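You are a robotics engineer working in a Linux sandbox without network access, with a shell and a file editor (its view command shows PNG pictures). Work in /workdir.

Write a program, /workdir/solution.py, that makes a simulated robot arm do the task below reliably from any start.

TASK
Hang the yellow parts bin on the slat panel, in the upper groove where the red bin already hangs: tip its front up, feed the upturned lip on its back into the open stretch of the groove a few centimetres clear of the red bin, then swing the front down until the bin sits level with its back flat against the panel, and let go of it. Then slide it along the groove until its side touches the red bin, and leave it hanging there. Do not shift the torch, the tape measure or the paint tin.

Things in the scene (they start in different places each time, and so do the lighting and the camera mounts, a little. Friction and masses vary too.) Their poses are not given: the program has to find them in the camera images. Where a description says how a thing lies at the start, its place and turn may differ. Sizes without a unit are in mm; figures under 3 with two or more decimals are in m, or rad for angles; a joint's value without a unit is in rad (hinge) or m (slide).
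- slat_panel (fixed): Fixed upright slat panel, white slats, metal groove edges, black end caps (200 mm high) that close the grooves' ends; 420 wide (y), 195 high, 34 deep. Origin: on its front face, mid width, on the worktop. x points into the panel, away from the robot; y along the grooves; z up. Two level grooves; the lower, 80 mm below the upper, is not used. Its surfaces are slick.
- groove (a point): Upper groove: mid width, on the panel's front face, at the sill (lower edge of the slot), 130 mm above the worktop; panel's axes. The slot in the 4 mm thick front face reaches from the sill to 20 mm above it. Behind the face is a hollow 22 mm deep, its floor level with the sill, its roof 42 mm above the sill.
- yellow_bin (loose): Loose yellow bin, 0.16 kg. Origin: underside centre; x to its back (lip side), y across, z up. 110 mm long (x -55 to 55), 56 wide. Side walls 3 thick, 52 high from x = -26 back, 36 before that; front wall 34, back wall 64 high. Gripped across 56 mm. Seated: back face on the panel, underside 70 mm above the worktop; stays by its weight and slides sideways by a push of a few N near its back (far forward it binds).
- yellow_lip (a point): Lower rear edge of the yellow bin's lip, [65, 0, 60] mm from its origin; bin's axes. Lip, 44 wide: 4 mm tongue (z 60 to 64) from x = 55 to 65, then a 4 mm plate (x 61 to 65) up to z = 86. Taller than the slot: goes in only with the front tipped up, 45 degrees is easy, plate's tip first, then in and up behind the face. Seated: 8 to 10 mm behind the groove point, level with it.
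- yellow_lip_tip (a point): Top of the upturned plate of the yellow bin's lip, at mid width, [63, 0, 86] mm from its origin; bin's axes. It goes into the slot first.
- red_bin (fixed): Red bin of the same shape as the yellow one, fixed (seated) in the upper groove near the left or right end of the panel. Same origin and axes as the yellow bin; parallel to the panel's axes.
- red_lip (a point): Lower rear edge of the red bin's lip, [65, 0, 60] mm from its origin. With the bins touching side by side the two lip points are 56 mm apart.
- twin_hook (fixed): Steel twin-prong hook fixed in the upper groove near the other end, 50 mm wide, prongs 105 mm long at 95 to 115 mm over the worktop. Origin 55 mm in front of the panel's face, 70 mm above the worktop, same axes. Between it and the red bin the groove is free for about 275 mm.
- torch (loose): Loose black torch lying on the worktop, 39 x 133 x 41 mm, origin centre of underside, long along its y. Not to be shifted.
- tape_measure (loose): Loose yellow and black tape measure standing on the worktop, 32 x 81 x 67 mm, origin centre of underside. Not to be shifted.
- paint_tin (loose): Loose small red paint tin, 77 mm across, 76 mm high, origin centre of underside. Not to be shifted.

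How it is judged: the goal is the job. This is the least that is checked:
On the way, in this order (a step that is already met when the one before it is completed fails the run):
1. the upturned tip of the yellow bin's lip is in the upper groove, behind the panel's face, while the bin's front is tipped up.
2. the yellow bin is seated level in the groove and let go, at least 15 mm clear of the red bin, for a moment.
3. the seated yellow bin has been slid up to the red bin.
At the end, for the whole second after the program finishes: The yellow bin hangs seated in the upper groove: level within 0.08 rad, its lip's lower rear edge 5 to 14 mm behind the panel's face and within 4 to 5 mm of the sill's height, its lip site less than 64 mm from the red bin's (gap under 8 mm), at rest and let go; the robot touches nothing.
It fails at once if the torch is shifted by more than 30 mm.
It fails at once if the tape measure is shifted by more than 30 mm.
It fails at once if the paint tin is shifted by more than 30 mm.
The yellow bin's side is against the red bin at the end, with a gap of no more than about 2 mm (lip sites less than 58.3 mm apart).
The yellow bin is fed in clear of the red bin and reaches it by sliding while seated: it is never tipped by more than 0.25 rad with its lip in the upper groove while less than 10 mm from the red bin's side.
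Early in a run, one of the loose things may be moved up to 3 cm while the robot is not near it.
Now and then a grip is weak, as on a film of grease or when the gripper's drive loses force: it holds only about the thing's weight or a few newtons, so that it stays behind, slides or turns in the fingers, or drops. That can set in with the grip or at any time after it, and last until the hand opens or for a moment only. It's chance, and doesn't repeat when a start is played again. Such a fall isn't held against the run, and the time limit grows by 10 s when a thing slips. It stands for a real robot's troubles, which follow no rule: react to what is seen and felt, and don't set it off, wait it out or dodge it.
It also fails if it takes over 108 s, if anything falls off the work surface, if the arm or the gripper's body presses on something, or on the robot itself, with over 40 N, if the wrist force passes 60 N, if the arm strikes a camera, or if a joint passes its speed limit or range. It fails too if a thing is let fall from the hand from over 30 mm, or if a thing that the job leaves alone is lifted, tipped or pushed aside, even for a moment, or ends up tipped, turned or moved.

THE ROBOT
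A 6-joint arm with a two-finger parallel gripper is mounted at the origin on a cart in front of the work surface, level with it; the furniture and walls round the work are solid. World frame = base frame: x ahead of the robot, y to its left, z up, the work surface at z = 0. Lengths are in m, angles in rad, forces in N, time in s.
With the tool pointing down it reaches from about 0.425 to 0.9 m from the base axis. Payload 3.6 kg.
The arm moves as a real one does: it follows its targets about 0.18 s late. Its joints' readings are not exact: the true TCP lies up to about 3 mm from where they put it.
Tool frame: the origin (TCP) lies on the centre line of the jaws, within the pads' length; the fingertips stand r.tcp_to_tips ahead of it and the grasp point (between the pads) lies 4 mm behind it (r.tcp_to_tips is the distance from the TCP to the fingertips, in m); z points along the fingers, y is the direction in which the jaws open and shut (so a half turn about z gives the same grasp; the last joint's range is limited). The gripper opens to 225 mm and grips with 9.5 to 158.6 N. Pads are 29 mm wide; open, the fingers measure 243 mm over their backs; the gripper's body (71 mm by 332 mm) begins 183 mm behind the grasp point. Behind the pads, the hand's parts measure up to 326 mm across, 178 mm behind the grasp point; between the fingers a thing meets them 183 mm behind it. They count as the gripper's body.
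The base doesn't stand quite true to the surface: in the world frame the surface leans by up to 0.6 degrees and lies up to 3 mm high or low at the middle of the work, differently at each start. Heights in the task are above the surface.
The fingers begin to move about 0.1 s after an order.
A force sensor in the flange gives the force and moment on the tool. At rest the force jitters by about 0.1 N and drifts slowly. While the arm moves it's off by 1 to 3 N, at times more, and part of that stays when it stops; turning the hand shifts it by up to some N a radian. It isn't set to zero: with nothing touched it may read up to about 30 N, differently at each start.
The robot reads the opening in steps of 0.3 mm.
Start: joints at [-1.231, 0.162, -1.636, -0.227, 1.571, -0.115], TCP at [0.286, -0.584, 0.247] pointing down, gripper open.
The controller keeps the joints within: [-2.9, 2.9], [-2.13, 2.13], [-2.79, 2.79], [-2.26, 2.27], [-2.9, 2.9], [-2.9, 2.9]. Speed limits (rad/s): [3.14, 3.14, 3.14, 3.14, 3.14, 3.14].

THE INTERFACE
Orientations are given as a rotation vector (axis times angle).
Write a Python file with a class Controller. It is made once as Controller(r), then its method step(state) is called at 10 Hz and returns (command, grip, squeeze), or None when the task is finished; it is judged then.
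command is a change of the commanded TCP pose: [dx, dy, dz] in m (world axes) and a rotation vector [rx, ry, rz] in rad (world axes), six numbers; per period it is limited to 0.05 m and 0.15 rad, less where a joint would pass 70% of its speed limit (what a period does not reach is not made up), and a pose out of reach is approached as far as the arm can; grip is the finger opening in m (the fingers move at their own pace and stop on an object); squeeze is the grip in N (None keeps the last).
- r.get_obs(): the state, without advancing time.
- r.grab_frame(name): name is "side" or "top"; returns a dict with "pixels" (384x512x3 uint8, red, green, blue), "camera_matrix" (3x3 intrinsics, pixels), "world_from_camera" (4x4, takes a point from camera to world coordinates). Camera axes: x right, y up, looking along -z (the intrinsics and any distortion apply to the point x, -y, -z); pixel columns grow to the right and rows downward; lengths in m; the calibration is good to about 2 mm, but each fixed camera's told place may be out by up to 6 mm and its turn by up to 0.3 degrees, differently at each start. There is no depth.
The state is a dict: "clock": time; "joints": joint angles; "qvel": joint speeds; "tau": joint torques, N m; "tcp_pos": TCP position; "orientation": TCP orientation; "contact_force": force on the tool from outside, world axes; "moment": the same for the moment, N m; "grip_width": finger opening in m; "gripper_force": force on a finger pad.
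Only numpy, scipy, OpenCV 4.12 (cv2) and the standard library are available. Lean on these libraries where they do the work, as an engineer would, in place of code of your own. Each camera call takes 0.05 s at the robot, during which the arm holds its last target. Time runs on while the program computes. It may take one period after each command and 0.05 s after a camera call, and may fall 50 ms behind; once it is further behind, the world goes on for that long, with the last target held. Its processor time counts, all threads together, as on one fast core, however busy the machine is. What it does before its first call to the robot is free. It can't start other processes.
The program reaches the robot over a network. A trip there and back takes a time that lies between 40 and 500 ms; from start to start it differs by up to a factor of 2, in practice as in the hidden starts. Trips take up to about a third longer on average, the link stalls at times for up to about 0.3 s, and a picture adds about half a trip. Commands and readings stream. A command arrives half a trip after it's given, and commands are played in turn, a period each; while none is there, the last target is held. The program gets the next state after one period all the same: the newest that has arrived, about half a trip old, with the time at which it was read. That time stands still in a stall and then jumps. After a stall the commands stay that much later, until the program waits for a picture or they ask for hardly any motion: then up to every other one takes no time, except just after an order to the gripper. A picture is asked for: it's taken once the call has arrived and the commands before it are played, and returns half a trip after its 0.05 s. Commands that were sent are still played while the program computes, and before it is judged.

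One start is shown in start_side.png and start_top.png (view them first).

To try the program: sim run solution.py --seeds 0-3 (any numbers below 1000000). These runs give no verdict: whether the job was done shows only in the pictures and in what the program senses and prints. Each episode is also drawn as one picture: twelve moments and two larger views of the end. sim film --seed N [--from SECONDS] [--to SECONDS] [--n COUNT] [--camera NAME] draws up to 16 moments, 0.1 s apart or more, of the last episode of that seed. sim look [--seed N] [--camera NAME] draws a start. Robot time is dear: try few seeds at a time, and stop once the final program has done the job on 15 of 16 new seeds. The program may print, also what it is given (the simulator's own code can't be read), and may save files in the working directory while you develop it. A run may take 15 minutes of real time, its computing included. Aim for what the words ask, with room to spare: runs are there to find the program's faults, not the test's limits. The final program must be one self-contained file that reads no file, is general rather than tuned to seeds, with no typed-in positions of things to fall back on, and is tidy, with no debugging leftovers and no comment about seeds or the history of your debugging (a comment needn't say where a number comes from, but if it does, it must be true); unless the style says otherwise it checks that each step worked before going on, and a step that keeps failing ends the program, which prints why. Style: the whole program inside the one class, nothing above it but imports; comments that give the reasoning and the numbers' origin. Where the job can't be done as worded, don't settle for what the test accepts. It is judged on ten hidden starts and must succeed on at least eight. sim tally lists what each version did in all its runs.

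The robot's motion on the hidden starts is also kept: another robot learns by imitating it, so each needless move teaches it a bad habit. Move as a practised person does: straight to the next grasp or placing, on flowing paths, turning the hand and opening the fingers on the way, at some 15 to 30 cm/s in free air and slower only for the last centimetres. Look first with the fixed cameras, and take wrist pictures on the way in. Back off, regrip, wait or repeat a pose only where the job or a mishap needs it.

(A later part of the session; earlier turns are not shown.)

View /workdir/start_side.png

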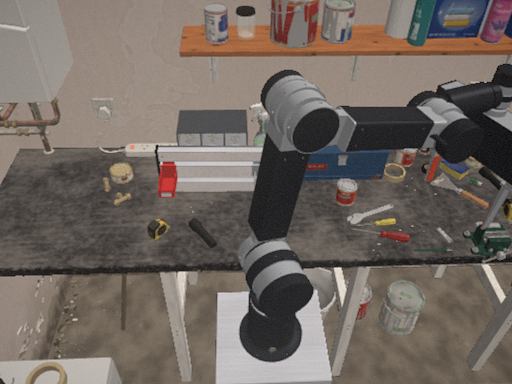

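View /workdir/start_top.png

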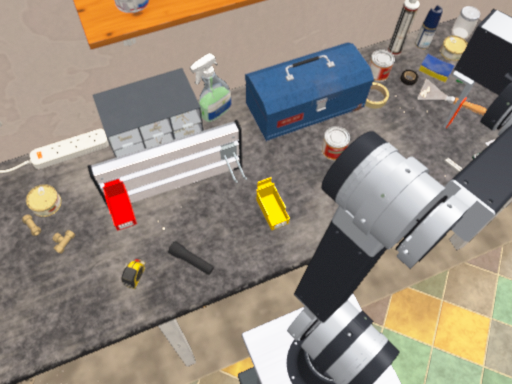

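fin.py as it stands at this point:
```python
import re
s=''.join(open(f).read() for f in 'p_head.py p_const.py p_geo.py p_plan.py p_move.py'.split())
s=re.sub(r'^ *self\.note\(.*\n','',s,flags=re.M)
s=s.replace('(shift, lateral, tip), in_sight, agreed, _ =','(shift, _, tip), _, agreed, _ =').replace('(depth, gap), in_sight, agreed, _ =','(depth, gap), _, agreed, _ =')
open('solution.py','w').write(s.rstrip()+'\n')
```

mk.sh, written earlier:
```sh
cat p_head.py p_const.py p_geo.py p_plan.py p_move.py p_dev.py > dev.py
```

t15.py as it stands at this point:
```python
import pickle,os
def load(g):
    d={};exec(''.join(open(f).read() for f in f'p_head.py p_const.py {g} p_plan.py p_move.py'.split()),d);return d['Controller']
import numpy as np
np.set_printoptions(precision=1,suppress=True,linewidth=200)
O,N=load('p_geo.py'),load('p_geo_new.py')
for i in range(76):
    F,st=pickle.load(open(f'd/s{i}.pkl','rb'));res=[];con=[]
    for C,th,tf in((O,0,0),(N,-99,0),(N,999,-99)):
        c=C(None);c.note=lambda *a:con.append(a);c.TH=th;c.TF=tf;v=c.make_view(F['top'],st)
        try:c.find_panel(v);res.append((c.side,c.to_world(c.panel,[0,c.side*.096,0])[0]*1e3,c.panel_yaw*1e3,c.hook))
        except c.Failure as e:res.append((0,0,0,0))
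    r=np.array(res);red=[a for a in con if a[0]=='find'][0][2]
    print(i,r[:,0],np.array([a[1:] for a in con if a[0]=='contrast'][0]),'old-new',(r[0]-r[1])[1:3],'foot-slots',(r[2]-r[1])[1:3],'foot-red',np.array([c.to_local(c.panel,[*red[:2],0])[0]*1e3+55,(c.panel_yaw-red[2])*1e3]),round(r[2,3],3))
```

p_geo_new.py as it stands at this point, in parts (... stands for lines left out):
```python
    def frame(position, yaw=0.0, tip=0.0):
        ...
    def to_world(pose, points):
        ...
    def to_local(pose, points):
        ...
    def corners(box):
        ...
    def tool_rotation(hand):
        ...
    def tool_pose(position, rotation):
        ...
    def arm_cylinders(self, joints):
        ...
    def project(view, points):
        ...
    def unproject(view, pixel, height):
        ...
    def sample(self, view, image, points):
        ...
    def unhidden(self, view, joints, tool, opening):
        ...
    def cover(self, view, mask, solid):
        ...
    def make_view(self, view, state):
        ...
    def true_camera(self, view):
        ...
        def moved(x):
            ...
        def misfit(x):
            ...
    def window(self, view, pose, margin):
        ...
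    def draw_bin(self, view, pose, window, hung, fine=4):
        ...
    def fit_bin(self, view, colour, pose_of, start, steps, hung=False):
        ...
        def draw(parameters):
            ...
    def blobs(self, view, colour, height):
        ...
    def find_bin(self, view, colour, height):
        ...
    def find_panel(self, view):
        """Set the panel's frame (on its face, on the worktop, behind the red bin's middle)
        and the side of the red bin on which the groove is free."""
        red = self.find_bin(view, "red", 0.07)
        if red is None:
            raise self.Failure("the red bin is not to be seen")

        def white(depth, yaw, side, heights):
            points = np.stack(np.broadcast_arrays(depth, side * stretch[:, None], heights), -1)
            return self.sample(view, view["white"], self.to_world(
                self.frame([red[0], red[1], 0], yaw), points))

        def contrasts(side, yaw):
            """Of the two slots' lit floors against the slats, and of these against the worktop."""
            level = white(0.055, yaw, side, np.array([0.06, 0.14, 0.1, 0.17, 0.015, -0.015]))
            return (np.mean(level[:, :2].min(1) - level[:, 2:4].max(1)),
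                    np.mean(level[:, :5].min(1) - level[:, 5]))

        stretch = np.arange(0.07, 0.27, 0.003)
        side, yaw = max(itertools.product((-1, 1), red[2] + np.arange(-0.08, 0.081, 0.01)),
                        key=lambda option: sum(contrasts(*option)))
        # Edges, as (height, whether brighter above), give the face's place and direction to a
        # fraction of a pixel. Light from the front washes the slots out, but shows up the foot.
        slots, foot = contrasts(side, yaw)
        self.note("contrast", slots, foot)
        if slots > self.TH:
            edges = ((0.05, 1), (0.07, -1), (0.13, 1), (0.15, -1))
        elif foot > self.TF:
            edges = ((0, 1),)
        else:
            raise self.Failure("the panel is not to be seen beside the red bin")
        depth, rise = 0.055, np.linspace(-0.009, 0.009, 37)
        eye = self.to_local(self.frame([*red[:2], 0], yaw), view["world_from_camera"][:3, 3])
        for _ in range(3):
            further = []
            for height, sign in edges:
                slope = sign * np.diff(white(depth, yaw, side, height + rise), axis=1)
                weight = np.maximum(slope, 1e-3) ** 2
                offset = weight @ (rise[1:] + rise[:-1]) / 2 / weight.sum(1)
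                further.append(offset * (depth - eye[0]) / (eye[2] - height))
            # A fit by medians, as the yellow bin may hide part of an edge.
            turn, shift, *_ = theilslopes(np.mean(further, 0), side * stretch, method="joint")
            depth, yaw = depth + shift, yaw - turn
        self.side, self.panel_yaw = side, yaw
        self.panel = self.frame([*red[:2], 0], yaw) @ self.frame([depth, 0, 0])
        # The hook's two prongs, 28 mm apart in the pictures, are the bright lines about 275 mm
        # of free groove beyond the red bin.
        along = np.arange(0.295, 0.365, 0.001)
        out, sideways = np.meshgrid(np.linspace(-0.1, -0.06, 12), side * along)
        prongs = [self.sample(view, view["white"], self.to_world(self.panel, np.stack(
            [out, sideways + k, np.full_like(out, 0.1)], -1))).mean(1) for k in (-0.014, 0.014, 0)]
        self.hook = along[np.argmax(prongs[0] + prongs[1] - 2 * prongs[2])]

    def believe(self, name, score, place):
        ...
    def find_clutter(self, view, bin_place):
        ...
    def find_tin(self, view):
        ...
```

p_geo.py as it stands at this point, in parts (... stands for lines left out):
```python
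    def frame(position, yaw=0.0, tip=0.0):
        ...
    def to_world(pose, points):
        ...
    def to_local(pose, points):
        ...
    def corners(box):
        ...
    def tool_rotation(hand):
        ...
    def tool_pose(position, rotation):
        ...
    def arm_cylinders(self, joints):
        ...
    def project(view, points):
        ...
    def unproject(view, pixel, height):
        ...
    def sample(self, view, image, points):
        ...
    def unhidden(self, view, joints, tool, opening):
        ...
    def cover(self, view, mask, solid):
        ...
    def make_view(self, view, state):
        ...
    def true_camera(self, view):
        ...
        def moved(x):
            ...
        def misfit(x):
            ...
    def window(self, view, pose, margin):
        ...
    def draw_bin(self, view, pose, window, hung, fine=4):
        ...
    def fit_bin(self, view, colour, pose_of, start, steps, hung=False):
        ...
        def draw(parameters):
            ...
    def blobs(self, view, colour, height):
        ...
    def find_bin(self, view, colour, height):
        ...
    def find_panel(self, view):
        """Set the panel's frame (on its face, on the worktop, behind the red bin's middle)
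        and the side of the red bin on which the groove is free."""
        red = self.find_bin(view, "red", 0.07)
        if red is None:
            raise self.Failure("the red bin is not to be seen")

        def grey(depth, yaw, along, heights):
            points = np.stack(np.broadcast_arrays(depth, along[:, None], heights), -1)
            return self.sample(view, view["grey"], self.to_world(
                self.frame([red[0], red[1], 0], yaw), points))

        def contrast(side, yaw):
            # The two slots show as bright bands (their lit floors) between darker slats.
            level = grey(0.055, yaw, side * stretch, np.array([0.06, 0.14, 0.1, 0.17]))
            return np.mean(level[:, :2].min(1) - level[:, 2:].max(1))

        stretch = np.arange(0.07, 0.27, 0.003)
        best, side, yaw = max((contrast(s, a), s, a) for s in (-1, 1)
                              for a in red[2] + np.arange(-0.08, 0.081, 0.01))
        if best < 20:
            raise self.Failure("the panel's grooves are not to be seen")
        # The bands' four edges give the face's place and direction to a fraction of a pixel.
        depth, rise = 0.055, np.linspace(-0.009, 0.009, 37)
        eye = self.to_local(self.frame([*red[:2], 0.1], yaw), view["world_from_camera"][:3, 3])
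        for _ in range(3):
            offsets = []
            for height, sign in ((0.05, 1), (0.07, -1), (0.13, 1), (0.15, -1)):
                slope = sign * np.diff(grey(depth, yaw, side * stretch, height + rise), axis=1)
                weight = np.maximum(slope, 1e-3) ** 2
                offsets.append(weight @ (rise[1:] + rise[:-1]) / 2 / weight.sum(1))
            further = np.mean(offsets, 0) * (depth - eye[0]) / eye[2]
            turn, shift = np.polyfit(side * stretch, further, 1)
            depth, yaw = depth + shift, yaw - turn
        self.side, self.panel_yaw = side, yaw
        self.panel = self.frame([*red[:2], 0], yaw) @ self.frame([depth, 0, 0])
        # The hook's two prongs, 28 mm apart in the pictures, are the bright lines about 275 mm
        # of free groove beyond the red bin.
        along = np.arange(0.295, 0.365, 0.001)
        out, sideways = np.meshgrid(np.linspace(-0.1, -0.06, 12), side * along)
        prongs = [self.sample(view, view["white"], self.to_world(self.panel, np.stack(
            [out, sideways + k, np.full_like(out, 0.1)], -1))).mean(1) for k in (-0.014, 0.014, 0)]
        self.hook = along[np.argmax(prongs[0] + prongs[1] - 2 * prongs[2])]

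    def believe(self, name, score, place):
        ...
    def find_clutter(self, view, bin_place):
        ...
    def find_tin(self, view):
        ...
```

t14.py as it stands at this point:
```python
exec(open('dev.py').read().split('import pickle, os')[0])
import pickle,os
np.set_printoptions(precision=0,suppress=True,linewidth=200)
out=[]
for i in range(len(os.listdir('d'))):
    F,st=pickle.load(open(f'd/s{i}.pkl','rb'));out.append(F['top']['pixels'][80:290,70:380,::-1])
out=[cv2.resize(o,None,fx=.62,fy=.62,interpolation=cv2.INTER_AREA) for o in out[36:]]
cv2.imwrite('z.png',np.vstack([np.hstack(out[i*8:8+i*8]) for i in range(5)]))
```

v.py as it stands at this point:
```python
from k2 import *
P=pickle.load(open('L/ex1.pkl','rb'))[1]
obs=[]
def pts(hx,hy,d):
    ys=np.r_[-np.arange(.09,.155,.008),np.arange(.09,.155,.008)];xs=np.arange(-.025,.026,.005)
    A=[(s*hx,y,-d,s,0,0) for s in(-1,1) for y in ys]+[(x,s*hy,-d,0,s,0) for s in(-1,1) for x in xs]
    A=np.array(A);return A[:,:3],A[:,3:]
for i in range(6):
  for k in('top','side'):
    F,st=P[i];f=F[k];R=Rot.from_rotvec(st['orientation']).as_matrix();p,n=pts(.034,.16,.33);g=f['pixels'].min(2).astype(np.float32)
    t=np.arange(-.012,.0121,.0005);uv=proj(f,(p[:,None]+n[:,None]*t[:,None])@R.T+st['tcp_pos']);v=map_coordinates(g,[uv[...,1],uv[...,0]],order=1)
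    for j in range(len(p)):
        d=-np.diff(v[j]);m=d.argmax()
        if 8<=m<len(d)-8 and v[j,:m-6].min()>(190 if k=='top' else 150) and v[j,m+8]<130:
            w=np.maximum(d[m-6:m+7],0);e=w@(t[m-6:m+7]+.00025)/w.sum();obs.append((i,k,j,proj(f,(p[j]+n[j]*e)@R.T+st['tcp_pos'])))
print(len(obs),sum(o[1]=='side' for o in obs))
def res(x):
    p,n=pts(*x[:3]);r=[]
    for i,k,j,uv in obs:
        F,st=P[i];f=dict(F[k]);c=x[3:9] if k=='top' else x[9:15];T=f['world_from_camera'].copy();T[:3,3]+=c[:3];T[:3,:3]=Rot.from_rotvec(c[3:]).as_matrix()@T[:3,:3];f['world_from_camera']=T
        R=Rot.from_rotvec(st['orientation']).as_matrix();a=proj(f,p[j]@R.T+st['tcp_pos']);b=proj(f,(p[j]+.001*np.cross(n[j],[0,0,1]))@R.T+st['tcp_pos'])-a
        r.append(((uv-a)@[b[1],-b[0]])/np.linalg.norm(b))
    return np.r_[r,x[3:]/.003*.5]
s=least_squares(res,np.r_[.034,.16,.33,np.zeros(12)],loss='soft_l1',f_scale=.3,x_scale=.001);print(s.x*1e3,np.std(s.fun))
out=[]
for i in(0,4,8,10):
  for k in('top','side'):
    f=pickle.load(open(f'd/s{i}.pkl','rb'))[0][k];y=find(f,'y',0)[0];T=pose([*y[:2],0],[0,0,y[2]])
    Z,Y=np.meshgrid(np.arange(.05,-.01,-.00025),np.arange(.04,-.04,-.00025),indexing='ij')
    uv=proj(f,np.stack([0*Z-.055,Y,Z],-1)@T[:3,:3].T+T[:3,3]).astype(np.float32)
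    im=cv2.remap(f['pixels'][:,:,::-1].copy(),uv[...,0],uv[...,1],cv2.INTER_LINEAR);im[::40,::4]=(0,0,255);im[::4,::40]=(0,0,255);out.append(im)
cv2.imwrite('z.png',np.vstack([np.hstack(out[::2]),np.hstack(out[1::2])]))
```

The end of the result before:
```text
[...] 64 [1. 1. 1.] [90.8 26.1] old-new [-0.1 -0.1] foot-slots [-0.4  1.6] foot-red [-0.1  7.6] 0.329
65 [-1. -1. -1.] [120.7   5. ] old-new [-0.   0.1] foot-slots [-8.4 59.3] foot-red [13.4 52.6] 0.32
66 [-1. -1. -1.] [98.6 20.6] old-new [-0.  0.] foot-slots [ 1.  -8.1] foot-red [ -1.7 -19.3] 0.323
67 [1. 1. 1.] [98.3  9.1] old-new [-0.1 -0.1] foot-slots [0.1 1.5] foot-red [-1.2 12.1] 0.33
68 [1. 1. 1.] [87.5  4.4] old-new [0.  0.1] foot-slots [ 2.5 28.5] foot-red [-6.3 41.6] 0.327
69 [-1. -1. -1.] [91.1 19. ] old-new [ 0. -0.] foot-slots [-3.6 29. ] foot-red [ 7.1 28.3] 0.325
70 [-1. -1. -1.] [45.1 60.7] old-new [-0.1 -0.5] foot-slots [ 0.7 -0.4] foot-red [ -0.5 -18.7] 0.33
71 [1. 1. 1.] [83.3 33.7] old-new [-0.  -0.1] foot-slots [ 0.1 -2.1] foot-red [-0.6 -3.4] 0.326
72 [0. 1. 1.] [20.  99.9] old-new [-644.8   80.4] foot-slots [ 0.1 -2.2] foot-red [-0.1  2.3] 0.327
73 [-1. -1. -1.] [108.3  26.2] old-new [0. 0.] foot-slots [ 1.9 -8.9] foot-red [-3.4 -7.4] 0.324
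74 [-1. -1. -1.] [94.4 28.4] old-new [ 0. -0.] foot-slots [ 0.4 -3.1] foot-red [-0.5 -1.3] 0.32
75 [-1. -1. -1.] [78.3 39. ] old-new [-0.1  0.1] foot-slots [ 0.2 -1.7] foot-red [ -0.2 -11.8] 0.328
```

```bash
cd /workdir; python3 - <<'E'
s=open('p_geo_new.py').read()
a=s.index('        # Edges, as (height');b=s.index('        depth, rise = 0.055')
s=s[:a]+'''        slots, foot = contrasts(side, yaw)
        if slots + foot < 40:  # the two add up to about 110 grey levels
            raise self.Failure("the panel is not to be seen beside the red bin")
        # Edges, as (height, 1 if brighter above), give the face's place and direction to a
        # fraction of a pixel. Light from the front washes the slots out, but shows up the foot.
        edges = [(0, 1)] if foot > 2 * slots else [(0.05, 1), (0.07, -1), (0.13, 1), (0.15, -1)]
'''+s[b:]
open('p_geo.py','w').write(s)
E
sh mk.sh; cat > t16.py <<'E'
exec(open('dev.py').read().split('import pickle, os')[0])
import pickle,time
from multiprocessing import Pool
np.set_printoptions(precision=3,suppress=True,linewidth=200)
def f(i):
    F,st=pickle.load(open(f'd/s{i}.pkl','rb'))
    class R:
        def grab_frame(s,n): return dict(F[n])
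        def get_obs(s): return st
    c=Controller(R());N=[];c.note=lambda *a:N.append(a);y=c.locate_bin()
    im=cv2.resize(F['top']['pixels'][:,:,::-1],None,fx=2,fy=2);v=c.first_views['top']
    for pose,box in c.obstacles()[2:-2]:cv2.polylines(im,[cv2.convexHull((c.project(v,c.to_world(pose,c.corners(box)))*2).astype(np.int32))],True,(0,255,0))
    if y is None:return i,'NOBIN',im
    cv2.arrowedLine(im,*[tuple((p*2).astype(int)) for p in c.project(v,c.to_world(c.frame([*y[:2],0],y[2]),[[-.05,0,.03],[.06,0,.03]]))],(255,0,0),2)
    c.hand=c.lookout_for(y)
    try:
        P=c.plan_grip(y,False);s=[np.array(P[0]),round(P[1],2),c.opening]
        if not P[1]:
            b=c.bin_in(P[2][-1],P[0]);c.hand=P[2][-1];s.append(round(np.degrees(c.plan_grip(np.r_[b[:2,3],c.hand[3]],True)[1])))
    except c.Failure as e:s=[e]
    return i,' '.join(map(str,[*s,{k:round(float(v[0]),2) for k,v in c.sightings.items()},'tape' in c.clutter,[round(float(n[4]),2) for n in N if n[0]=='find']])),im
out=[]
for i,s,im in Pool(4).map(f,range(36,76)):print(i,s);out.append(cv2.resize(im[200:600,160:800],None,fx=.45,fy=.45,interpolation=cv2.INTER_AREA))
cv2.imwrite('z.png',np.vstack([np.hstack(out[i*5:5+i*5]) for i in range(8)]))
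E
OMP_NUM_THREADS=1 python3 t16.py
```

View /workdir/z.png

```text
36 [0.01  0.034 0.   ] 0.0 0.076 45 {'tin': 91.65, 'torch': 0.41} True [0.94, 0.93]
37 [0.01  0.034 0.   ] 0.0 0.076 42 {'tin': 128.26, 'torch': 0.44} True [0.95, 0.95]
38 [0.01  0.034 0.   ] 0.0 0.076 42 {'tin': 125.65, 'torch': 0.47} True [0.93, 0.94]
39 [0.01  0.034 0.   ] 0.0 0.076 45 {'tin': 122.22, 'torch': 0.43} True [0.93, 0.93]
40 [0.01  0.034 0.   ] 0.0 0.076 45 {'tin': 108.37, 'torch': 0.4} True [0.94, 0.94]
41 [0.01  0.024 0.436] 0.79 0.076 {'tin': 111.71, 'torch': 0.41} True [0.95, 0.95]
42 [0.01  0.034 0.   ] 0.0 0.076 42 {'tin': 88.58, 'torch': 0.32} True [0.94, 0.94]
43 [0.01  0.034 0.   ] 0.0 0.076 42 {'tin': 124.71, 'torch': 0.41} True [0.95, 0.95]
44 [0.01  0.034 0.   ] 0.0 0.076 42 {'tin': 123.15, 'torch': 0.54} True [0.95, 0.93]
45 [0.01  0.034 0.   ] 0.0 0.076 39 {'tin': 137.05, 'torch': 0.46} True [0.95, 0.94]
46 [0.01  0.034 0.   ] 0.0 0.076 45 {'tin': 95.95, 'torch': 0.39} True [0.95, 0.95]
47 [0.01  0.034 0.   ] 0.0 0.076 42 {'tin': 93.1, 'torch': 0.44} True [0.94, 0.95]
48 [0.01  0.034 0.   ] 0.0 0.076 45 {'tin': 113.29, 'torch': 0.54} True [0.92, 0.96]
49 [0.01  0.034 0.   ] 0.0 0.076 45 {'tin': 105.74, 'torch': 0.4} True [0.92, 0.95]
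50 [0.01  0.034 0.   ] 0.0 0.076 39 {'tin': 99.34, 'torch': 0.43} True [0.95, 0.94]
51 [0.01  0.034 0.   ] 0.0 0.076 39 {'tin': 113.98, 'torch': 0.36} True [0.92, 0.91]
52 [0.    0.034 0.   ] 0.0 0.076 42 {'tin': 104.32, 'torch': 0.56} True [0.95, 0.93]
53 [0.01  0.034 0.   ] 0.0 0.076 39 {'tin': 116.04, 'torch': 0.45} True [0.94, 0.95]
54 [0.01  0.034 0.   ] 0.0 0.076 39 {'tin': 113.2, 'torch': 0.45} True [0.95, 0.94]
55 [0.01  0.034 0.   ] 0.0 0.076 39 {'tin': 139.81, 'torch': 0.48} True [0.94, 0.95]
56 [0.01  0.034 0.   ] 0.0 0.076 42 {'tin': 105.72, 'torch': 0.33} True [0.93, 0.86]
57 [0.01  0.034 0.   ] 0.0 0.076 39 {'tin': 117.88, 'torch': 0.44} True [0.94, 0.95]
58 [0.01  0.034 0.   ] 0.0 0.076 42 {'tin': 116.08, 'torch': 0.38} True [0.93, 0.92]
59 [0.01  0.034 0.   ] 0.0 0.076 39 {'tin': 97.24, 'torch': 0.54} True [0.94, 0.95]
60 [-0.03   0.022  0.   ] 0.0 0.076 36 {'tin': 121.98, 'torch': 0.36} True [0.95, 0.95]
61 [0.01  0.034 0.   ] 0.0 0.076 42 {'tin': 112.91, 'torch': 0.39} True [0.95, 0.9]
62 [0.01  0.034 0.   ] 0.0 0.076 42 {'tin': 125.88, 'torch': 0.39} True [0.94, 0.94]
63 [0.01  0.034 0.   ] 0.0 0.076 42 {'tin': 122.2, 'torch': 0.41} True [0.92, 0.93]
64 [0.01  0.024 0.506] 0.73 0.076 {'tin': 107.89, 'torch': 0.4} True [0.93, 0.94]
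65 [0.01  0.034 0.   ] 0.0 0.076 45 {'tin': 121.55, 'torch': 0.48} True [0.94, 0.94]
66 [0.01  0.034 0.   ] 0.0 0.076 45 {'tin': 112.21, 'torch': 0.43} True [0.93, 0.93]
67 [0.01  0.034 0.   ] 0.0 0.076 36 {'tin': 122.3, 'torch': 0.37} True [0.95, 0.93]
68 [0.01  0.034 0.   ] 0.0 0.076 45 {'tin': 112.16, 'torch': 0.45} True [0.94, 0.93]
69 [0.01  0.034 0.   ] 0.0 0.076 45 {'tin': 113.87, 'torch': 0.45} True [0.94, 0.94]
70 [0.01  0.034 0.   ] 0.0 0.076 45 {'tin': 98.31, 'torch': 0.46} True [0.94, 0.91]
71 [0.01  0.034 0.   ] 0.0 0.076 42 {'tin': 112.38, 'torch': 0.38} True [0.94, 0.73]
72 [0.01  0.034 0.   ] 0.0 0.076 39 {'tin': 104.34, 'torch': 0.34} True [0.95, 0.95]
73 [0.01  0.034 0.   ] 0.0 0.076 45 {'tin': 108.34, 'torch': 0.43} True [0.93, 0.08, 0.8, 0.91, 0.08, 0.8, 0.91]
74 [0.01  0.034 0.   ] 0.0 0.076 42 {'tin': 121.1, 'torch': 0.45} True [0.93, 0.11, 0.89, 0.91, 0.11, 0.89, 0.91]
75 [-0.04   0.022  0.   ] 0.0 0.076 45 {'tin': 118.76, 'torch': 0.4} True [0.95, 0.9]
```

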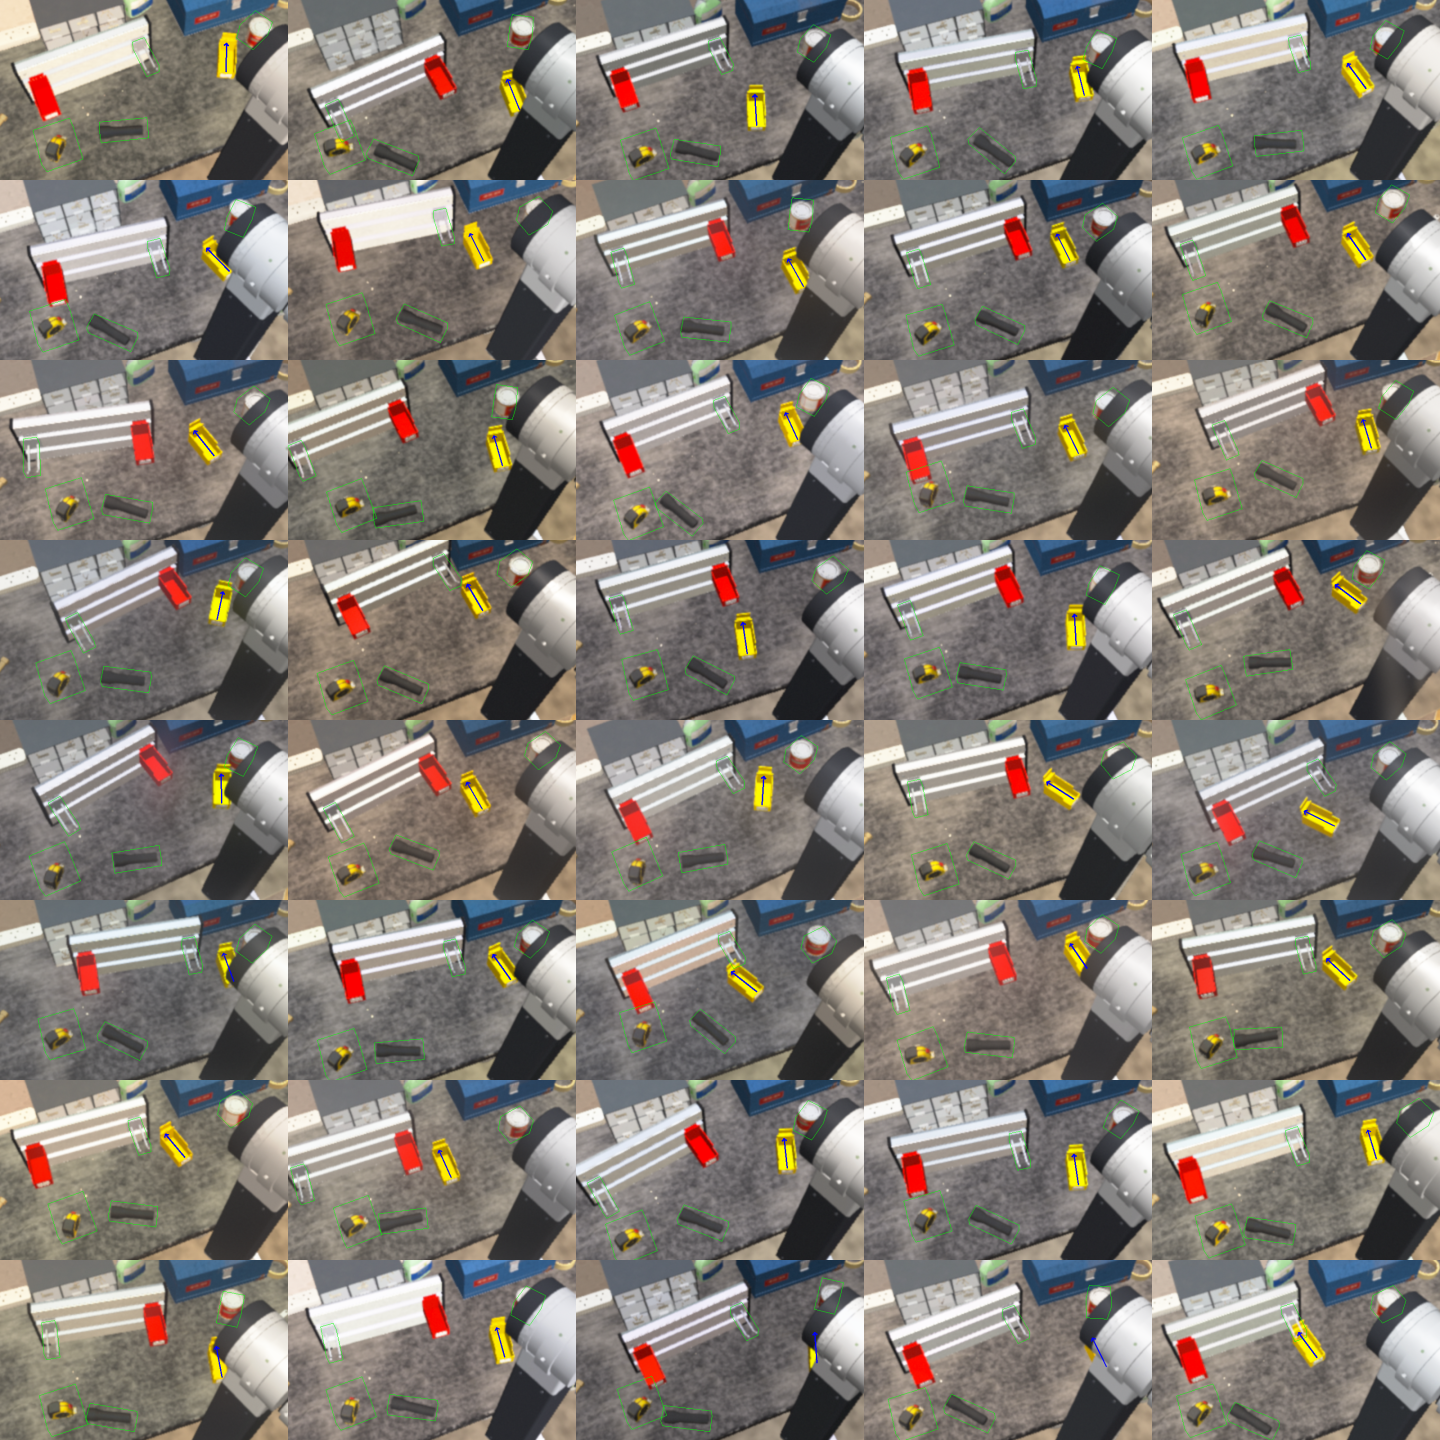

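```bash
cd /workdir; python3 fin.py; python3 -m pyflakes solution.py; awk 'length>100' solution.py; sim run dev.py --seeds 111,205,223,230,238 | grep -v -E " (find|tin|panel) |drawn"
```

```text
seed 111: ran (31.27 s, 1.43 s of it while the program computed)
  peaks (forces smoothed over 0.04 s; joint_speed as a share of its limit): {'wrist_N': 25.97, 'joint_speed': 0.43}
  printed:
    4.2 plan [0.01  0.034 0.   ] 0.0 0.076
    6.6 plan [0.01  0.034 0.   ] 0.0 0.076
    8.6 gripped 0.056 39.9062
    13.2 plan [0.01   0.024  0.5236] 0.7854 0.076
    15.7 gripped 0.056 39.8725
    18.3 held [-0.0041 -0.0002  0.0085] 0.8973 0.8983
    20.7 held [-0.0008  0.0013 -0.022 ] 0.7257 0.9061
    20.7 force [-0.0207 -0.4258 -0.1498]
    26.4 hung -0.0014 0.0406 0.8309 0.8858
    28.2 red True 0.003
    29.9 hung -0.0016 0.0 0.9326 0.8752
    The yellow bin hangs against the red one.
    log 30_817
seed 205: ran (32.26 s, 1.32 s of it while the program computed)
  peaks (forces smoothed over 0.04 s; joint_speed as a share of its limit): {'wrist_N': 25.77, 'joint_speed': 0.44}
  printed:
    4.3 plan [-0.01   0.034  0.   ] 0.0 0.076
    7.0 plan [0.    0.034 0.24 ] 0.0 0.076
    9.4 gripped 0.056 40.0009
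    14.5 plan [0.01   0.024  0.5934] 0.733 0.076
    16.9 gripped 0.056 39.9493
    19.2 held [-0.0034  0.0013 -0.0001] 0.9443 0.924
    21.5 held [ 0.0002  0.0017 -0.0141] 0.75 0.9369
    21.5 force [-0.3272  0.4289 -0.3556]
    27.3 hung -0.0024 0.0402 0.8588 0.9292
    29.1 red True 0.003
    30.9 hung -0.0025 0.0002 0.9342 0.8987
    The yellow bin hangs against the red one.
    log 32_787
seed 223: ran (33.37 s, 1.12 s of it while the program computed)
  peaks (forces smoothed over 0.04 s; joint_speed as a share of its limit): {'wrist_N': 13.44, 'joint_speed': 0.42}
  printed:
    5.0 plan [0.01  0.034 0.   ] 0.0 0.076
    9.6 gripped 0.056 39.8847
    14.2 plan [0.01   0.024  0.4887] 0.6807 0.076
    16.8 gripped 0.056 39.93
    19.5 held [-0.0043  0.0007 -0.0051] 0.7974 0.8809
    22.1 held [ 0.0041 -0.0004 -0.0743] 0.6667 0.8942
    22.1 force [-0.2073 -0.4376 -0.2324]
    28.1 hung -0.0022 0.0399 0.4015 0.9415
    30.0 red True 0.003
    31.9 hung -0.0018 0.0 0.7216 0.9502
    The yellow bin hangs against the red one.
    log 29_469
seed 230: ran (33.66 s, 1.42 s of it while the program computed)
  peaks (forces smoothed over 0.04 s; joint_speed as a share of its limit): {'wrist_N': 8.1, 'joint_speed': 0.43}
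  printed:
    4.9 plan [0.01  0.034 0.   ] 0.0 0.076
    7.5 plan [0.01  0.034 0.   ] 0.0 0.076
    9.8 gripped 0.056 40.0076
    14.4 plan [0.01   0.024  0.5061] 0.7854 0.076
    16.9 gripped 0.056 39.9499
    19.7 held [-0.0049  0.0018 -0.0085] 0.7082 0.907
    22.1 held [-0.001   0.0003 -0.0306] 0.5998 0.9132
    22.1 force [0.3019 0.2523 0.1173]
    28.2 hung -0.0019 0.0415 0.4411 0.9275
    30.3 red True 0.003
    32.2 hung -0.0017 -0.0001 0.7278 0.9456
    The yellow bin hangs against the red one.
    log 31_1506
seed 238: ran (31.72 s, 1.24 s of it while the program computed)
  peaks (forces smoothed over 0.04 s; joint_speed as a share of its limit): {'wrist_N': 26.54, 'joint_speed': 0.43}
  printed:
    4.5 plan [-0.02   0.022  0.   ] 0.0 0.076
    8.8 gripped 0.056 40.0001
    13.8 plan [0.01   0.024  0.5585] 0.7854 0.076
    16.3 gripped 0.056 39.9953
    18.8 held [-0.0034  0.0017 -0.0013] 0.9494 0.8959
    21.1 held [ 0.0043  0.0018 -0.0435] 0.7082 0.8973
    21.1 force [0.0688 0.6642 0.1418]
    26.9 hung -0.0017 0.04 0.8884 0.9024
    28.6 red True 0.003
    30.3 hung -0.0017 0.0005 0.9568 0.891
    The yellow bin hangs against the red one.
    log 33_709
5 run
```

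```bash
cd /workdir; sed -n 1,100p solution.py; echo ...; sed -n '/def find_panel/,/def hand_for/p' solution.py; echo ...; sed -n '/def look(/,/def pick/p' solution.py; grep -n -i -E "seed|debug|print" solution.py
```

```text
import itertools

import cv2
import numpy as np
from scipy.interpolate import BSpline
from scipy.ndimage import map_coordinates
from scipy.optimize import least_squares
from scipy.spatial.transform import Rotation
from scipy.stats import theilslopes


class Controller:
    """Hangs the yellow bin in the slat panel's upper groove and slides it up to the red one.

    The bins are found by drawing their shape and matching it to the cameras' pictures. The
    yellow one is gripped across its width, carried to the slot with its front tipped up, fed in
    along the slant of its lip, swung level and let go. One finger then pushes it along.

    Tipping the bin leans the wrist towards the shelf above the panel, so the hand must grip it
    leaning the other way, towards the base. Where the bin lies too near the base for the arm to
    do that, it is first fetched to the panel with an upright hand and gripped again there.

    Terms: a hand is [x, y, z, yaw, lean] of the TCP, with lean > 0 when the wrist is drawn back
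    from the bin's lip. A grasp is (x, z, lean) of the hand in the bin's frame. A way is a list
    of hands whose corners are rounded. The job is a generator that yields one command a period.
    """

    class Failure(Exception):
        """A step that cannot be done; it ends the program."""

    # Arm: link lengths fitted to logged joint angles and TCP poses.
    SHOULDER_Z, UPPER_ARM, FOREARM = 0.28, 0.4294, 0.3445
    SIDE_OFFSET, WRIST_LINK, TOOL_LENGTH = 0.0748, 0.2408, 0.3798
    WRIST_RADIUS = 0.043  # of the link before the wrist, sized from the pictures
    # Half sizes of the white plate on top of the hand and its distance behind the TCP,
    # measured in the pictures.
    PLATE = (0.034, 0.159, 0.326)

    # The bin as boxes [x0, x1, y0, y1, z0, z1], from the task's drawing: floor, front, back,
    # four side pieces, tongue, plate. The last is the white label, sized from the pictures.
    BIN = np.array([
        [-52, 52, -25, 25, 0, 3], [-55, -52, -25, 25, 0, 34], [52, 55, -25, 25, 0, 64],
        [-26, 55, 25, 28, 0, 52], [-55, -26, 25, 28, 0, 36],
        [-26, 55, -28, -25, 0, 52], [-55, -26, -28, -25, 0, 36],
        [55, 65, -22, 22, 60, 64], [61, 65, -22, 22, 64, 86],
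        [-55.5, -55, -19, 19, 7, 27]]).reshape(-1, 3, 2) / 1000
    LIP_PLATE, LABEL = 8, 9
    # For each axis, the corners (in the order of `corners`) of a box's low and high face.
    FACES = np.array([[[0, 1, 3, 2], [4, 5, 7, 6]], [[0, 1, 5, 4], [2, 3, 7, 6]],
                      [[0, 2, 6, 4], [1, 3, 7, 5]]])
    LIP = np.array([0.065, 0, 0.06])
    BIN_WIDTH, LIP_HEIGHT, SILL = 0.056, 0.026, 0.13

    # TCP in the bin's frame for hanging it: at the centre of mass of the boxes above, so
    # that the bin's weight does not turn it in the fingers.
    HOLD = (0.010, 0.024)
    # (x, z, lean) for merely moving it: higher, so that the hand's body clears the panel's top.
    UPRIGHT_GRASP = (0.010, 0.034, 0.0)
    OPENING = 0.076     # 10 mm a side: more than the camera's error, little towards neighbours
    TIGHT_OPENING = 0.066  # 5 mm a side, for a bin right beside something
    FEED_GAP = 0.040    # to the red bin while hanging: room for an opened finger and to spare
    OVER_RIM = 0.078    # TCP height at which the fingertips just clear the bin's walls
    STAND_OFF = 0.014   # lip's tip to the panel for the last look before feeding it in
    PUSH_OPENING = 0.026  # one finger outside the bin, the other well within its 50 mm
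    FIRM, MODERATE, LIGHT = 40.0, 14.0, 9.5  # grips: carrying, feeding in, yielding (the least)

    # The wall shelf over the back of the bench (triangulated from both cameras) and the
    # space taken by the tins on it. It is part of the room, and limits where the wrist may go.
    SHELF = ([(0.708, 0.9), (-1, 0.28), (0.52, 0.548)], [(0.735, 0.9), (-1, 0.28), (0.52, 0.8)])

    def __init__(self, r):
        self.robot = r
        self.state = None
        self.hand = None        # commanded [x, y, z, yaw, lean]
        self.grip, self.squeeze = 0.225, 20.0
        self.first_views = {}   # by camera
        self.panel = self.panel_yaw = self.side = self.hook = self.leans = None
        self.opening = self.OPENING  # for the planned grasp
        self.sightings = {}     # name: (score, [x, y]) of the loose things
        self.clutter = {}       # name: (pose, box)
        self.bin_corners = np.array([self.corners(box) for box in self.BIN])
        # Points on the bin's walls and lip for the clearance checks.
        self.bin_points = np.concatenate([
            self.corners([np.linspace(-0.055, 0.055, 6), (-0.028, 0, 0.028), (0, 0.036)]),
            self.corners([np.linspace(-0.026, 0.055, 4), (-0.028, 0.028), (0.052,)]),
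            self.corners([(0.055,), (-0.028, 0, 0.028), (0.064,)]),
            self.corners([(0.065,), (-0.022, 0, 0.022), (0.06, 0.086)])])
        self.job = self.run()

    def step(self, state):
        self.state = state
        try:
            return next(self.job), self.grip, self.squeeze
        except StopIteration:
            return None
        except self.Failure as reason:
            print("Stopped:", reason)
            return None

    # ------------------------------------------------------------------ geometry
...
    def find_panel(self, view):
        """Set the panel's frame (on its face, on the worktop, behind the red bin's middle)
        and the side of the red bin on which the groove is free."""
        red = self.find_bin(view, "red", 0.07)
        if red is None:
            raise self.Failure("the red bin is not to be seen")

        def white(depth, yaw, side, heights):
            points = np.stack(np.broadcast_arrays(depth, side * stretch[:, None], heights), -1)
            return self.sample(view, view["white"], self.to_world(
                self.frame([red[0], red[1], 0], yaw), points))

        def contrasts(side, yaw):
            """Of the two slots' lit floors against the slats, and of these against the worktop."""
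            level = white(0.055, yaw, side, np.array([0.06, 0.14, 0.1, 0.17, 0.015, -0.015]))
            return (np.mean(level[:, :2].min(1) - level[:, 2:4].max(1)),
                    np.mean(level[:, :5].min(1) - level[:, 5]))

        stretch = np.arange(0.07, 0.27, 0.003)
        side, yaw = max(itertools.product((-1, 1), red[2] + np.arange(-0.08, 0.081, 0.01)),
                        key=lambda option: sum(contrasts(*option)))
        slots, foot = contrasts(side, yaw)
        if slots + foot < 40:  # the two add up to about 110 grey levels
            raise self.Failure("the panel is not to be seen beside the red bin")
        # Edges, as (height, 1 if brighter above), give the face's place and direction to a
        # fraction of a pixel. Light from the front washes the slots out, but shows up the foot.
        edges = [(0, 1)] if foot > 2 * slots else [(0.05, 1), (0.07, -1), (0.13, 1), (0.15, -1)]
        depth, rise = 0.055, np.linspace(-0.009, 0.009, 37)
        eye = self.to_local(self.frame([*red[:2], 0], yaw), view["world_from_camera"][:3, 3])
        for _ in range(3):
            further = []
            for height, sign in edges:
                slope = sign * np.diff(white(depth, yaw, side, height + rise), axis=1)
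                weight = np.maximum(slope, 1e-3) ** 2
                offset = weight @ (rise[1:] + rise[:-1]) / 2 / weight.sum(1)
                further.append(offset * (depth - eye[0]) / (eye[2] - height))
            # A fit by medians, as the yellow bin may hide part of an edge.
            turn, shift, *_ = theilslopes(np.mean(further, 0), side * stretch, method="joint")
            depth, yaw = depth + shift, yaw - turn
        self.side, self.panel_yaw = side, yaw
        self.panel = self.frame([*red[:2], 0], yaw) @ self.frame([depth, 0, 0])
        # The hook's two prongs, 28 mm apart in the pictures, are the bright lines about 275 mm
        # of free groove beyond the red bin.
        along = np.arange(0.295, 0.365, 0.001)
        out, sideways = np.meshgrid(np.linspace(-0.1, -0.06, 12), side * along)
        prongs = [self.sample(view, view["white"], self.to_world(self.panel, np.stack(
            [out, sideways + k, np.full_like(out, 0.1)], -1))).mean(1) for k in (-0.014, 0.014, 0)]
        self.hook = along[np.argmax(prongs[0] + prongs[1] - 2 * prongs[2])]

    def believe(self, name, score, place):
        """Whether to take a sighting of a loose thing. When the arm hides the thing, the best
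        match is something else: so one further off than a thing is moved (3 cm, and some error)
        counts only if it matches better than all before it."""
        best, known = self.sightings.get(name, (-np.inf, place))
        if score <= best and np.linalg.norm(place - known) > 0.045:
            return False
        self.sightings[name] = (max(score, best), place)
        return True

    def find_clutter(self, view, bin_place):
        """Note the torch and the tape measure, if in sight, as boxes to keep clear of."""
        for place in self.blobs(view, "yellow", 0.04):
            if np.hypot(*(place[:2] - bin_place[:2])) > 0.09 and place[1] > bin_place[1]:
                self.clutter["tape"] = (self.frame([place[0], place[1], 0]),
                                        [(-0.055, 0.055), (-0.055, 0.055), (0, 0.067)])
                break
        # The torch is the bar that is darkest against both its flanks, in a plan of the
        # worktop in front of the panel with 4 mm cells.
        x, y = np.mgrid[0.24:0.62:0.004, -0.15:0.45:0.004]
        points = np.stack([x, y, np.full_like(x, 0.02)], -1)
        plan = np.log(self.sample(view, view["grey"], points) + 10)
        valid = ((self.sample(view, cv2.erode(view["seen"], np.ones((15, 15))), points) > 0.5)
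                 & (self.to_local(self.panel, points)[..., 0] < -0.01)
                 & (x > 0.29))  # nearer than this lies the worktop's dark edge
        plan[~valid] = np.median(plan[valid])
        u, v = np.mgrid[-16:17, -16:17] * 0.004
        tries = []
        for yaw in np.arange(0, np.pi, np.pi / 12):
            along, across = u * np.cos(yaw) + v * np.sin(yaw), v * np.cos(yaw) - u * np.sin(yaw)
            bars = [(abs(along) < 0.058) & (abs(across - k) < 0.009) for k in (0, -0.028, 0.028)]
            middle, *flanks = [cv2.filter2D(plan, -1, bar / bar.sum()) for bar in bars]
            score = np.minimum(*flanks) - middle
            tries.append((score.max(), yaw, score.argmax()))
        score, yaw, cell = max(tries)
        place = np.array([x.flat[cell], y.flat[cell]])
        if score > 0.25 and self.believe("torch", score, place):
            self.clutter["torch"] = (self.frame([*place, 0], yaw),
                                     [(-0.072, 0.072), (-0.025, 0.025), (0, 0.041)])

    def find_tin(self, view):
        """Note the paint tin, if in sight: its white lid is a bright disc in a plan at its
        height, with red showing just before it."""
        x, y = np.mgrid[0.36:0.78:0.004, -0.48:-0.04:0.004]
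        points = np.stack([x, y, np.full_like(x, 0.076)], -1)
        white = self.sample(view, view["white"] * view["seen"], points)
        red = self.sample(view, view["red"], points - [0.036, 0, 0.04])
        radius = np.hypot(*np.mgrid[-14:15, -14:15]) * 0.004
        disc, ring = radius < 0.036, (radius > 0.042) & (radius < 0.054)
        score = cv2.filter2D(white, -1, disc / disc.sum() - ring / ring.sum())
        score *= cv2.dilate(red, np.ones((7, 15))) > 40
        if score.max() > 45:
            self.believe("tin", score.max(), points.reshape(-1, 3)[score.argmax(), :2])

    # ------------------------------------------------------------------ planning

    def hand_for(self, place, grasp, tip=0.0):
...
    def look(self, name, calibrate=False):
        """Take a picture. The camera's first one is kept, and always has its latest pose."""
        view = self.robot.grab_frame(name)
        self.state = self.robot.get_obs()
        view = self.make_view(view, self.state)
        first = self.first_views.setdefault(name, view)
        camera = self.true_camera(view) if calibrate else None
        if camera is not None:
            first["world_from_camera"] = camera
        view["world_from_camera"] = first["world_from_camera"]
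        return view

    def holding(self):
        return abs(self.state["grip_width"] - self.BIN_WIDTH) < 0.005

    # ------------------------------------------------------------------ the job

    def bin_from_side(self, view):
        """The yellow bin's place by the side camera. The panel is placed by the top camera, and
        the two can differ by 1 cm: where both saw the bin at the start, that is taken out."""
        place = self.find_bin(view, "yellow", 0)
        if place is None:
            return None
        top, side = [self.find_bin(self.first_views[name], "yellow", 0) for name in ("top", "side")]
        if top is not None and side is not None and np.all(abs(top - side) < [0.02, 0.02, 0.1]):
            place[:2] += (top - side)[:2]
        return place

    def locate_bin(self, calibrate=True):
        """Look for the yellow bin on the worktop, and bring the rest of the scene up to date."""
        view = self.look("top", calibrate)
        # The first picture, with the arm out of the way, shows the panel best.
        self.find_panel(self.first_views["top"])
        place = self.find_bin(view, "yellow", 0)
        # The side camera sees the paint tin, and the bin when the elbow hides it from above.
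        _, tin = self.sightings.get("tin", (0, None))
        if place is None or tin is None or np.linalg.norm(tin - place[:2]) < 0.17:
            side_view = self.look("side", calibrate=True)
            place = self.bin_from_side(side_view) if place is None else place
            self.find_tin(side_view)
            _, tin = self.sightings.get("tin", (0, None))
        if place is not None:
            self.find_clutter(view, place)
            # A box round the tin, with a flat side towards the bin. Their middles cannot be
            # closer than their half widths together: such a tin is a mistake.
            if tin is not None and np.linalg.norm(tin - place[:2]) > 0.06:
                facing = np.arctan2(*(place[:2] - tin)[::-1])
                self.clutter["tin"] = (self.frame([*tin, 0], facing),
                                       [(-0.041, 0.041), (-0.036, 0.036), (0, 0.076)])
        return place

    def lookout_for(self, place):
        """A hand on the way in, just short of the bin, that hides it least from the top camera."""
        points = self.to_world(self.frame([place[0], place[1], 0], place[2]), self.bin_points)
        view, options = self.first_views["top"], []
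        for x, y, z in itertools.product((0.01, -0.02, -0.05), (-0.02, -0.05), (0.145, 0.18)):
            hand = np.r_[place[0] + x, place[1] + y, z, np.clip(place[2], -0.8, 0.8), 0]
            tool = self.tool_pose(hand[:3], self.tool_rotation(hand))
            joints = self.arm_angles(hand[None])[0]
            _, mask = self.unhidden(view, joints, tool, self.OPENING)
            in_sight = self.sample(view, cv2.erode(mask, np.ones((7, 7))), points).mean()
            options.append((in_sight + self.in_reach(hand) - 2 * np.hypot(x - 0.01, y) - z, hand))
        return max(options, key=lambda option: option[0])[1]

    def search(self):
        """The yellow bin's place; if the arm hides it, the hand stands aside for another look."""
        yield from self.hold_still(2)
        place = self.locate_bin()
        if place is None:
            aside = np.r_[0.42, -0.36, 0.2, -0.4, 0]
            yield from self.move(np.r_[self.hand[:2], 0.22, self.hand[3:]], aside)
            yield from self.hold_still(2)
            place = self.locate_bin()
        if place is None:
            raise self.Failure("the yellow bin is not to be seen standing upright on the worktop")
        return place

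    def withdraw(self):
        """After a mishap: open the fingers and take the empty hand up, upright, to look again."""
        self.grip = self.opening
        x, y, z = self.to_local(self.panel, self.hand[:3])
        yield from self.move(np.r_[self.to_world(self.panel, [min(x, -0.09), y, max(z, 0.18)]),
                                   self.hand[3], 0], speed=0.2)

    def last_look(self, place, grasp):
        """The bin can still be moved until the hand is right at it, and a finger would then
        land on its wall. So stop just over the rim, upright if there is room (a leaning hand
        hides the bin), and return the bin's new place if it or the room round it has changed."""
        hand = self.hand_for([place[0], place[1], 0, place[2]], grasp)
        self.grip = self.opening
        gap, way = self.way_in(np.r_[hand[:2], self.OVER_RIM, hand[3], 0])
        if gap < 0.01:
            gap, way = self.way_in(np.r_[hand[:2], self.OVER_RIM, hand[3:]])
        yield from self.move(*way[1:])
        yield from self.hold_still(1)
        # The top camera keeps its correction, so that only a true move shows as one.
        now = self.locate_bin(calibrate=False)
        if now is None:
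            return None
        unmoved = np.all(abs(now - place) < [0.005, 0.4 * self.finger_play(), 0.06])
        return None if unmoved and self.way_in(hand)[0] > 0.002 else now

    def pick(self, place, grasp):
97:            print("Stopped:", reason)
1107:                print("The yellow bin hangs against the red one.")
```

```bash
cd /workdir; python3 - <<'E'
s=open('p_head.py').read()
a='''from the task's drawing: floor, front, back,
    # four side pieces, tongue, plate. The last is the white label, sized from the pictures.'''
assert a in s
open('p_head.py','w').write(s.replace(a,'''from the task's sizes, with the floor and all
    # walls taken as 3 mm thick: floor, front, back, four side pieces, tongue, plate. The last is
    # the white label, sized from the pictures.'''))
E
sh mk.sh; python3 fin.py; md5sum solution.py; sim run solution.py --seeds 120-127 | grep -v -E "drawn|printed"
```

```text
964f34fd87e73f787e2687af421a8e33  solution.py
seed 120: stopped at 6.96 s: the force at the wrist passed 60 N (6.96 s, 0.8 s of it while the program computed)
  peaks (forces smoothed over 0.04 s; joint_speed as a share of its limit): {'wrist_N': 62.79, 'joint_speed': 0.19}
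seed 121: ran (33.17 s, 1.27 s of it while the program computed)
  peaks (forces smoothed over 0.04 s; joint_speed as a share of its limit): {'wrist_N': 16.83, 'joint_speed': 0.43}
    The yellow bin hangs against the red one.
seed 122: ran (29.96 s, 1.23 s of it while the program computed)
  peaks (forces smoothed over 0.04 s; joint_speed as a share of its limit): {'wrist_N': 23.04, 'joint_speed': 0.42}
    The yellow bin hangs against the red one.
seed 123: ran (30.87 s, 1.15 s of it while the program computed)
  peaks (forces smoothed over 0.04 s; joint_speed as a share of its limit): {'wrist_N': 13.95, 'joint_speed': 0.42}
    The yellow bin hangs against the red one.
seed 124: ran (30.32 s, 1.22 s of it while the program computed)
  peaks (forces smoothed over 0.04 s; joint_speed as a share of its limit): {'wrist_N': 16.22, 'joint_speed': 0.44}
    The yellow bin hangs against the red one.
seed 125: ran (32.45 s, 1.18 s of it while the program computed)
  peaks (forces smoothed over 0.04 s; joint_speed as a share of its limit): {'wrist_N': 12.13, 'joint_speed': 0.43}
    The yellow bin hangs against the red one.
seed 126: ran (32.0 s, 1.3 s of it while the program computed)
  peaks (forces smoothed over 0.04 s; joint_speed as a share of its limit): {'wrist_N': 11.69, 'joint_speed': 0.42}
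    The yellow bin hangs against the red one.
seed 127: ran (36.1 s, 1.4 s of it while the program computed)
  peaks (forces smoothed over 0.04 s; joint_speed as a share of its limit): {'wrist_N': 15.29, 'joint_speed': 0.43}
    The yellow bin hangs against the red one.
8 run
```

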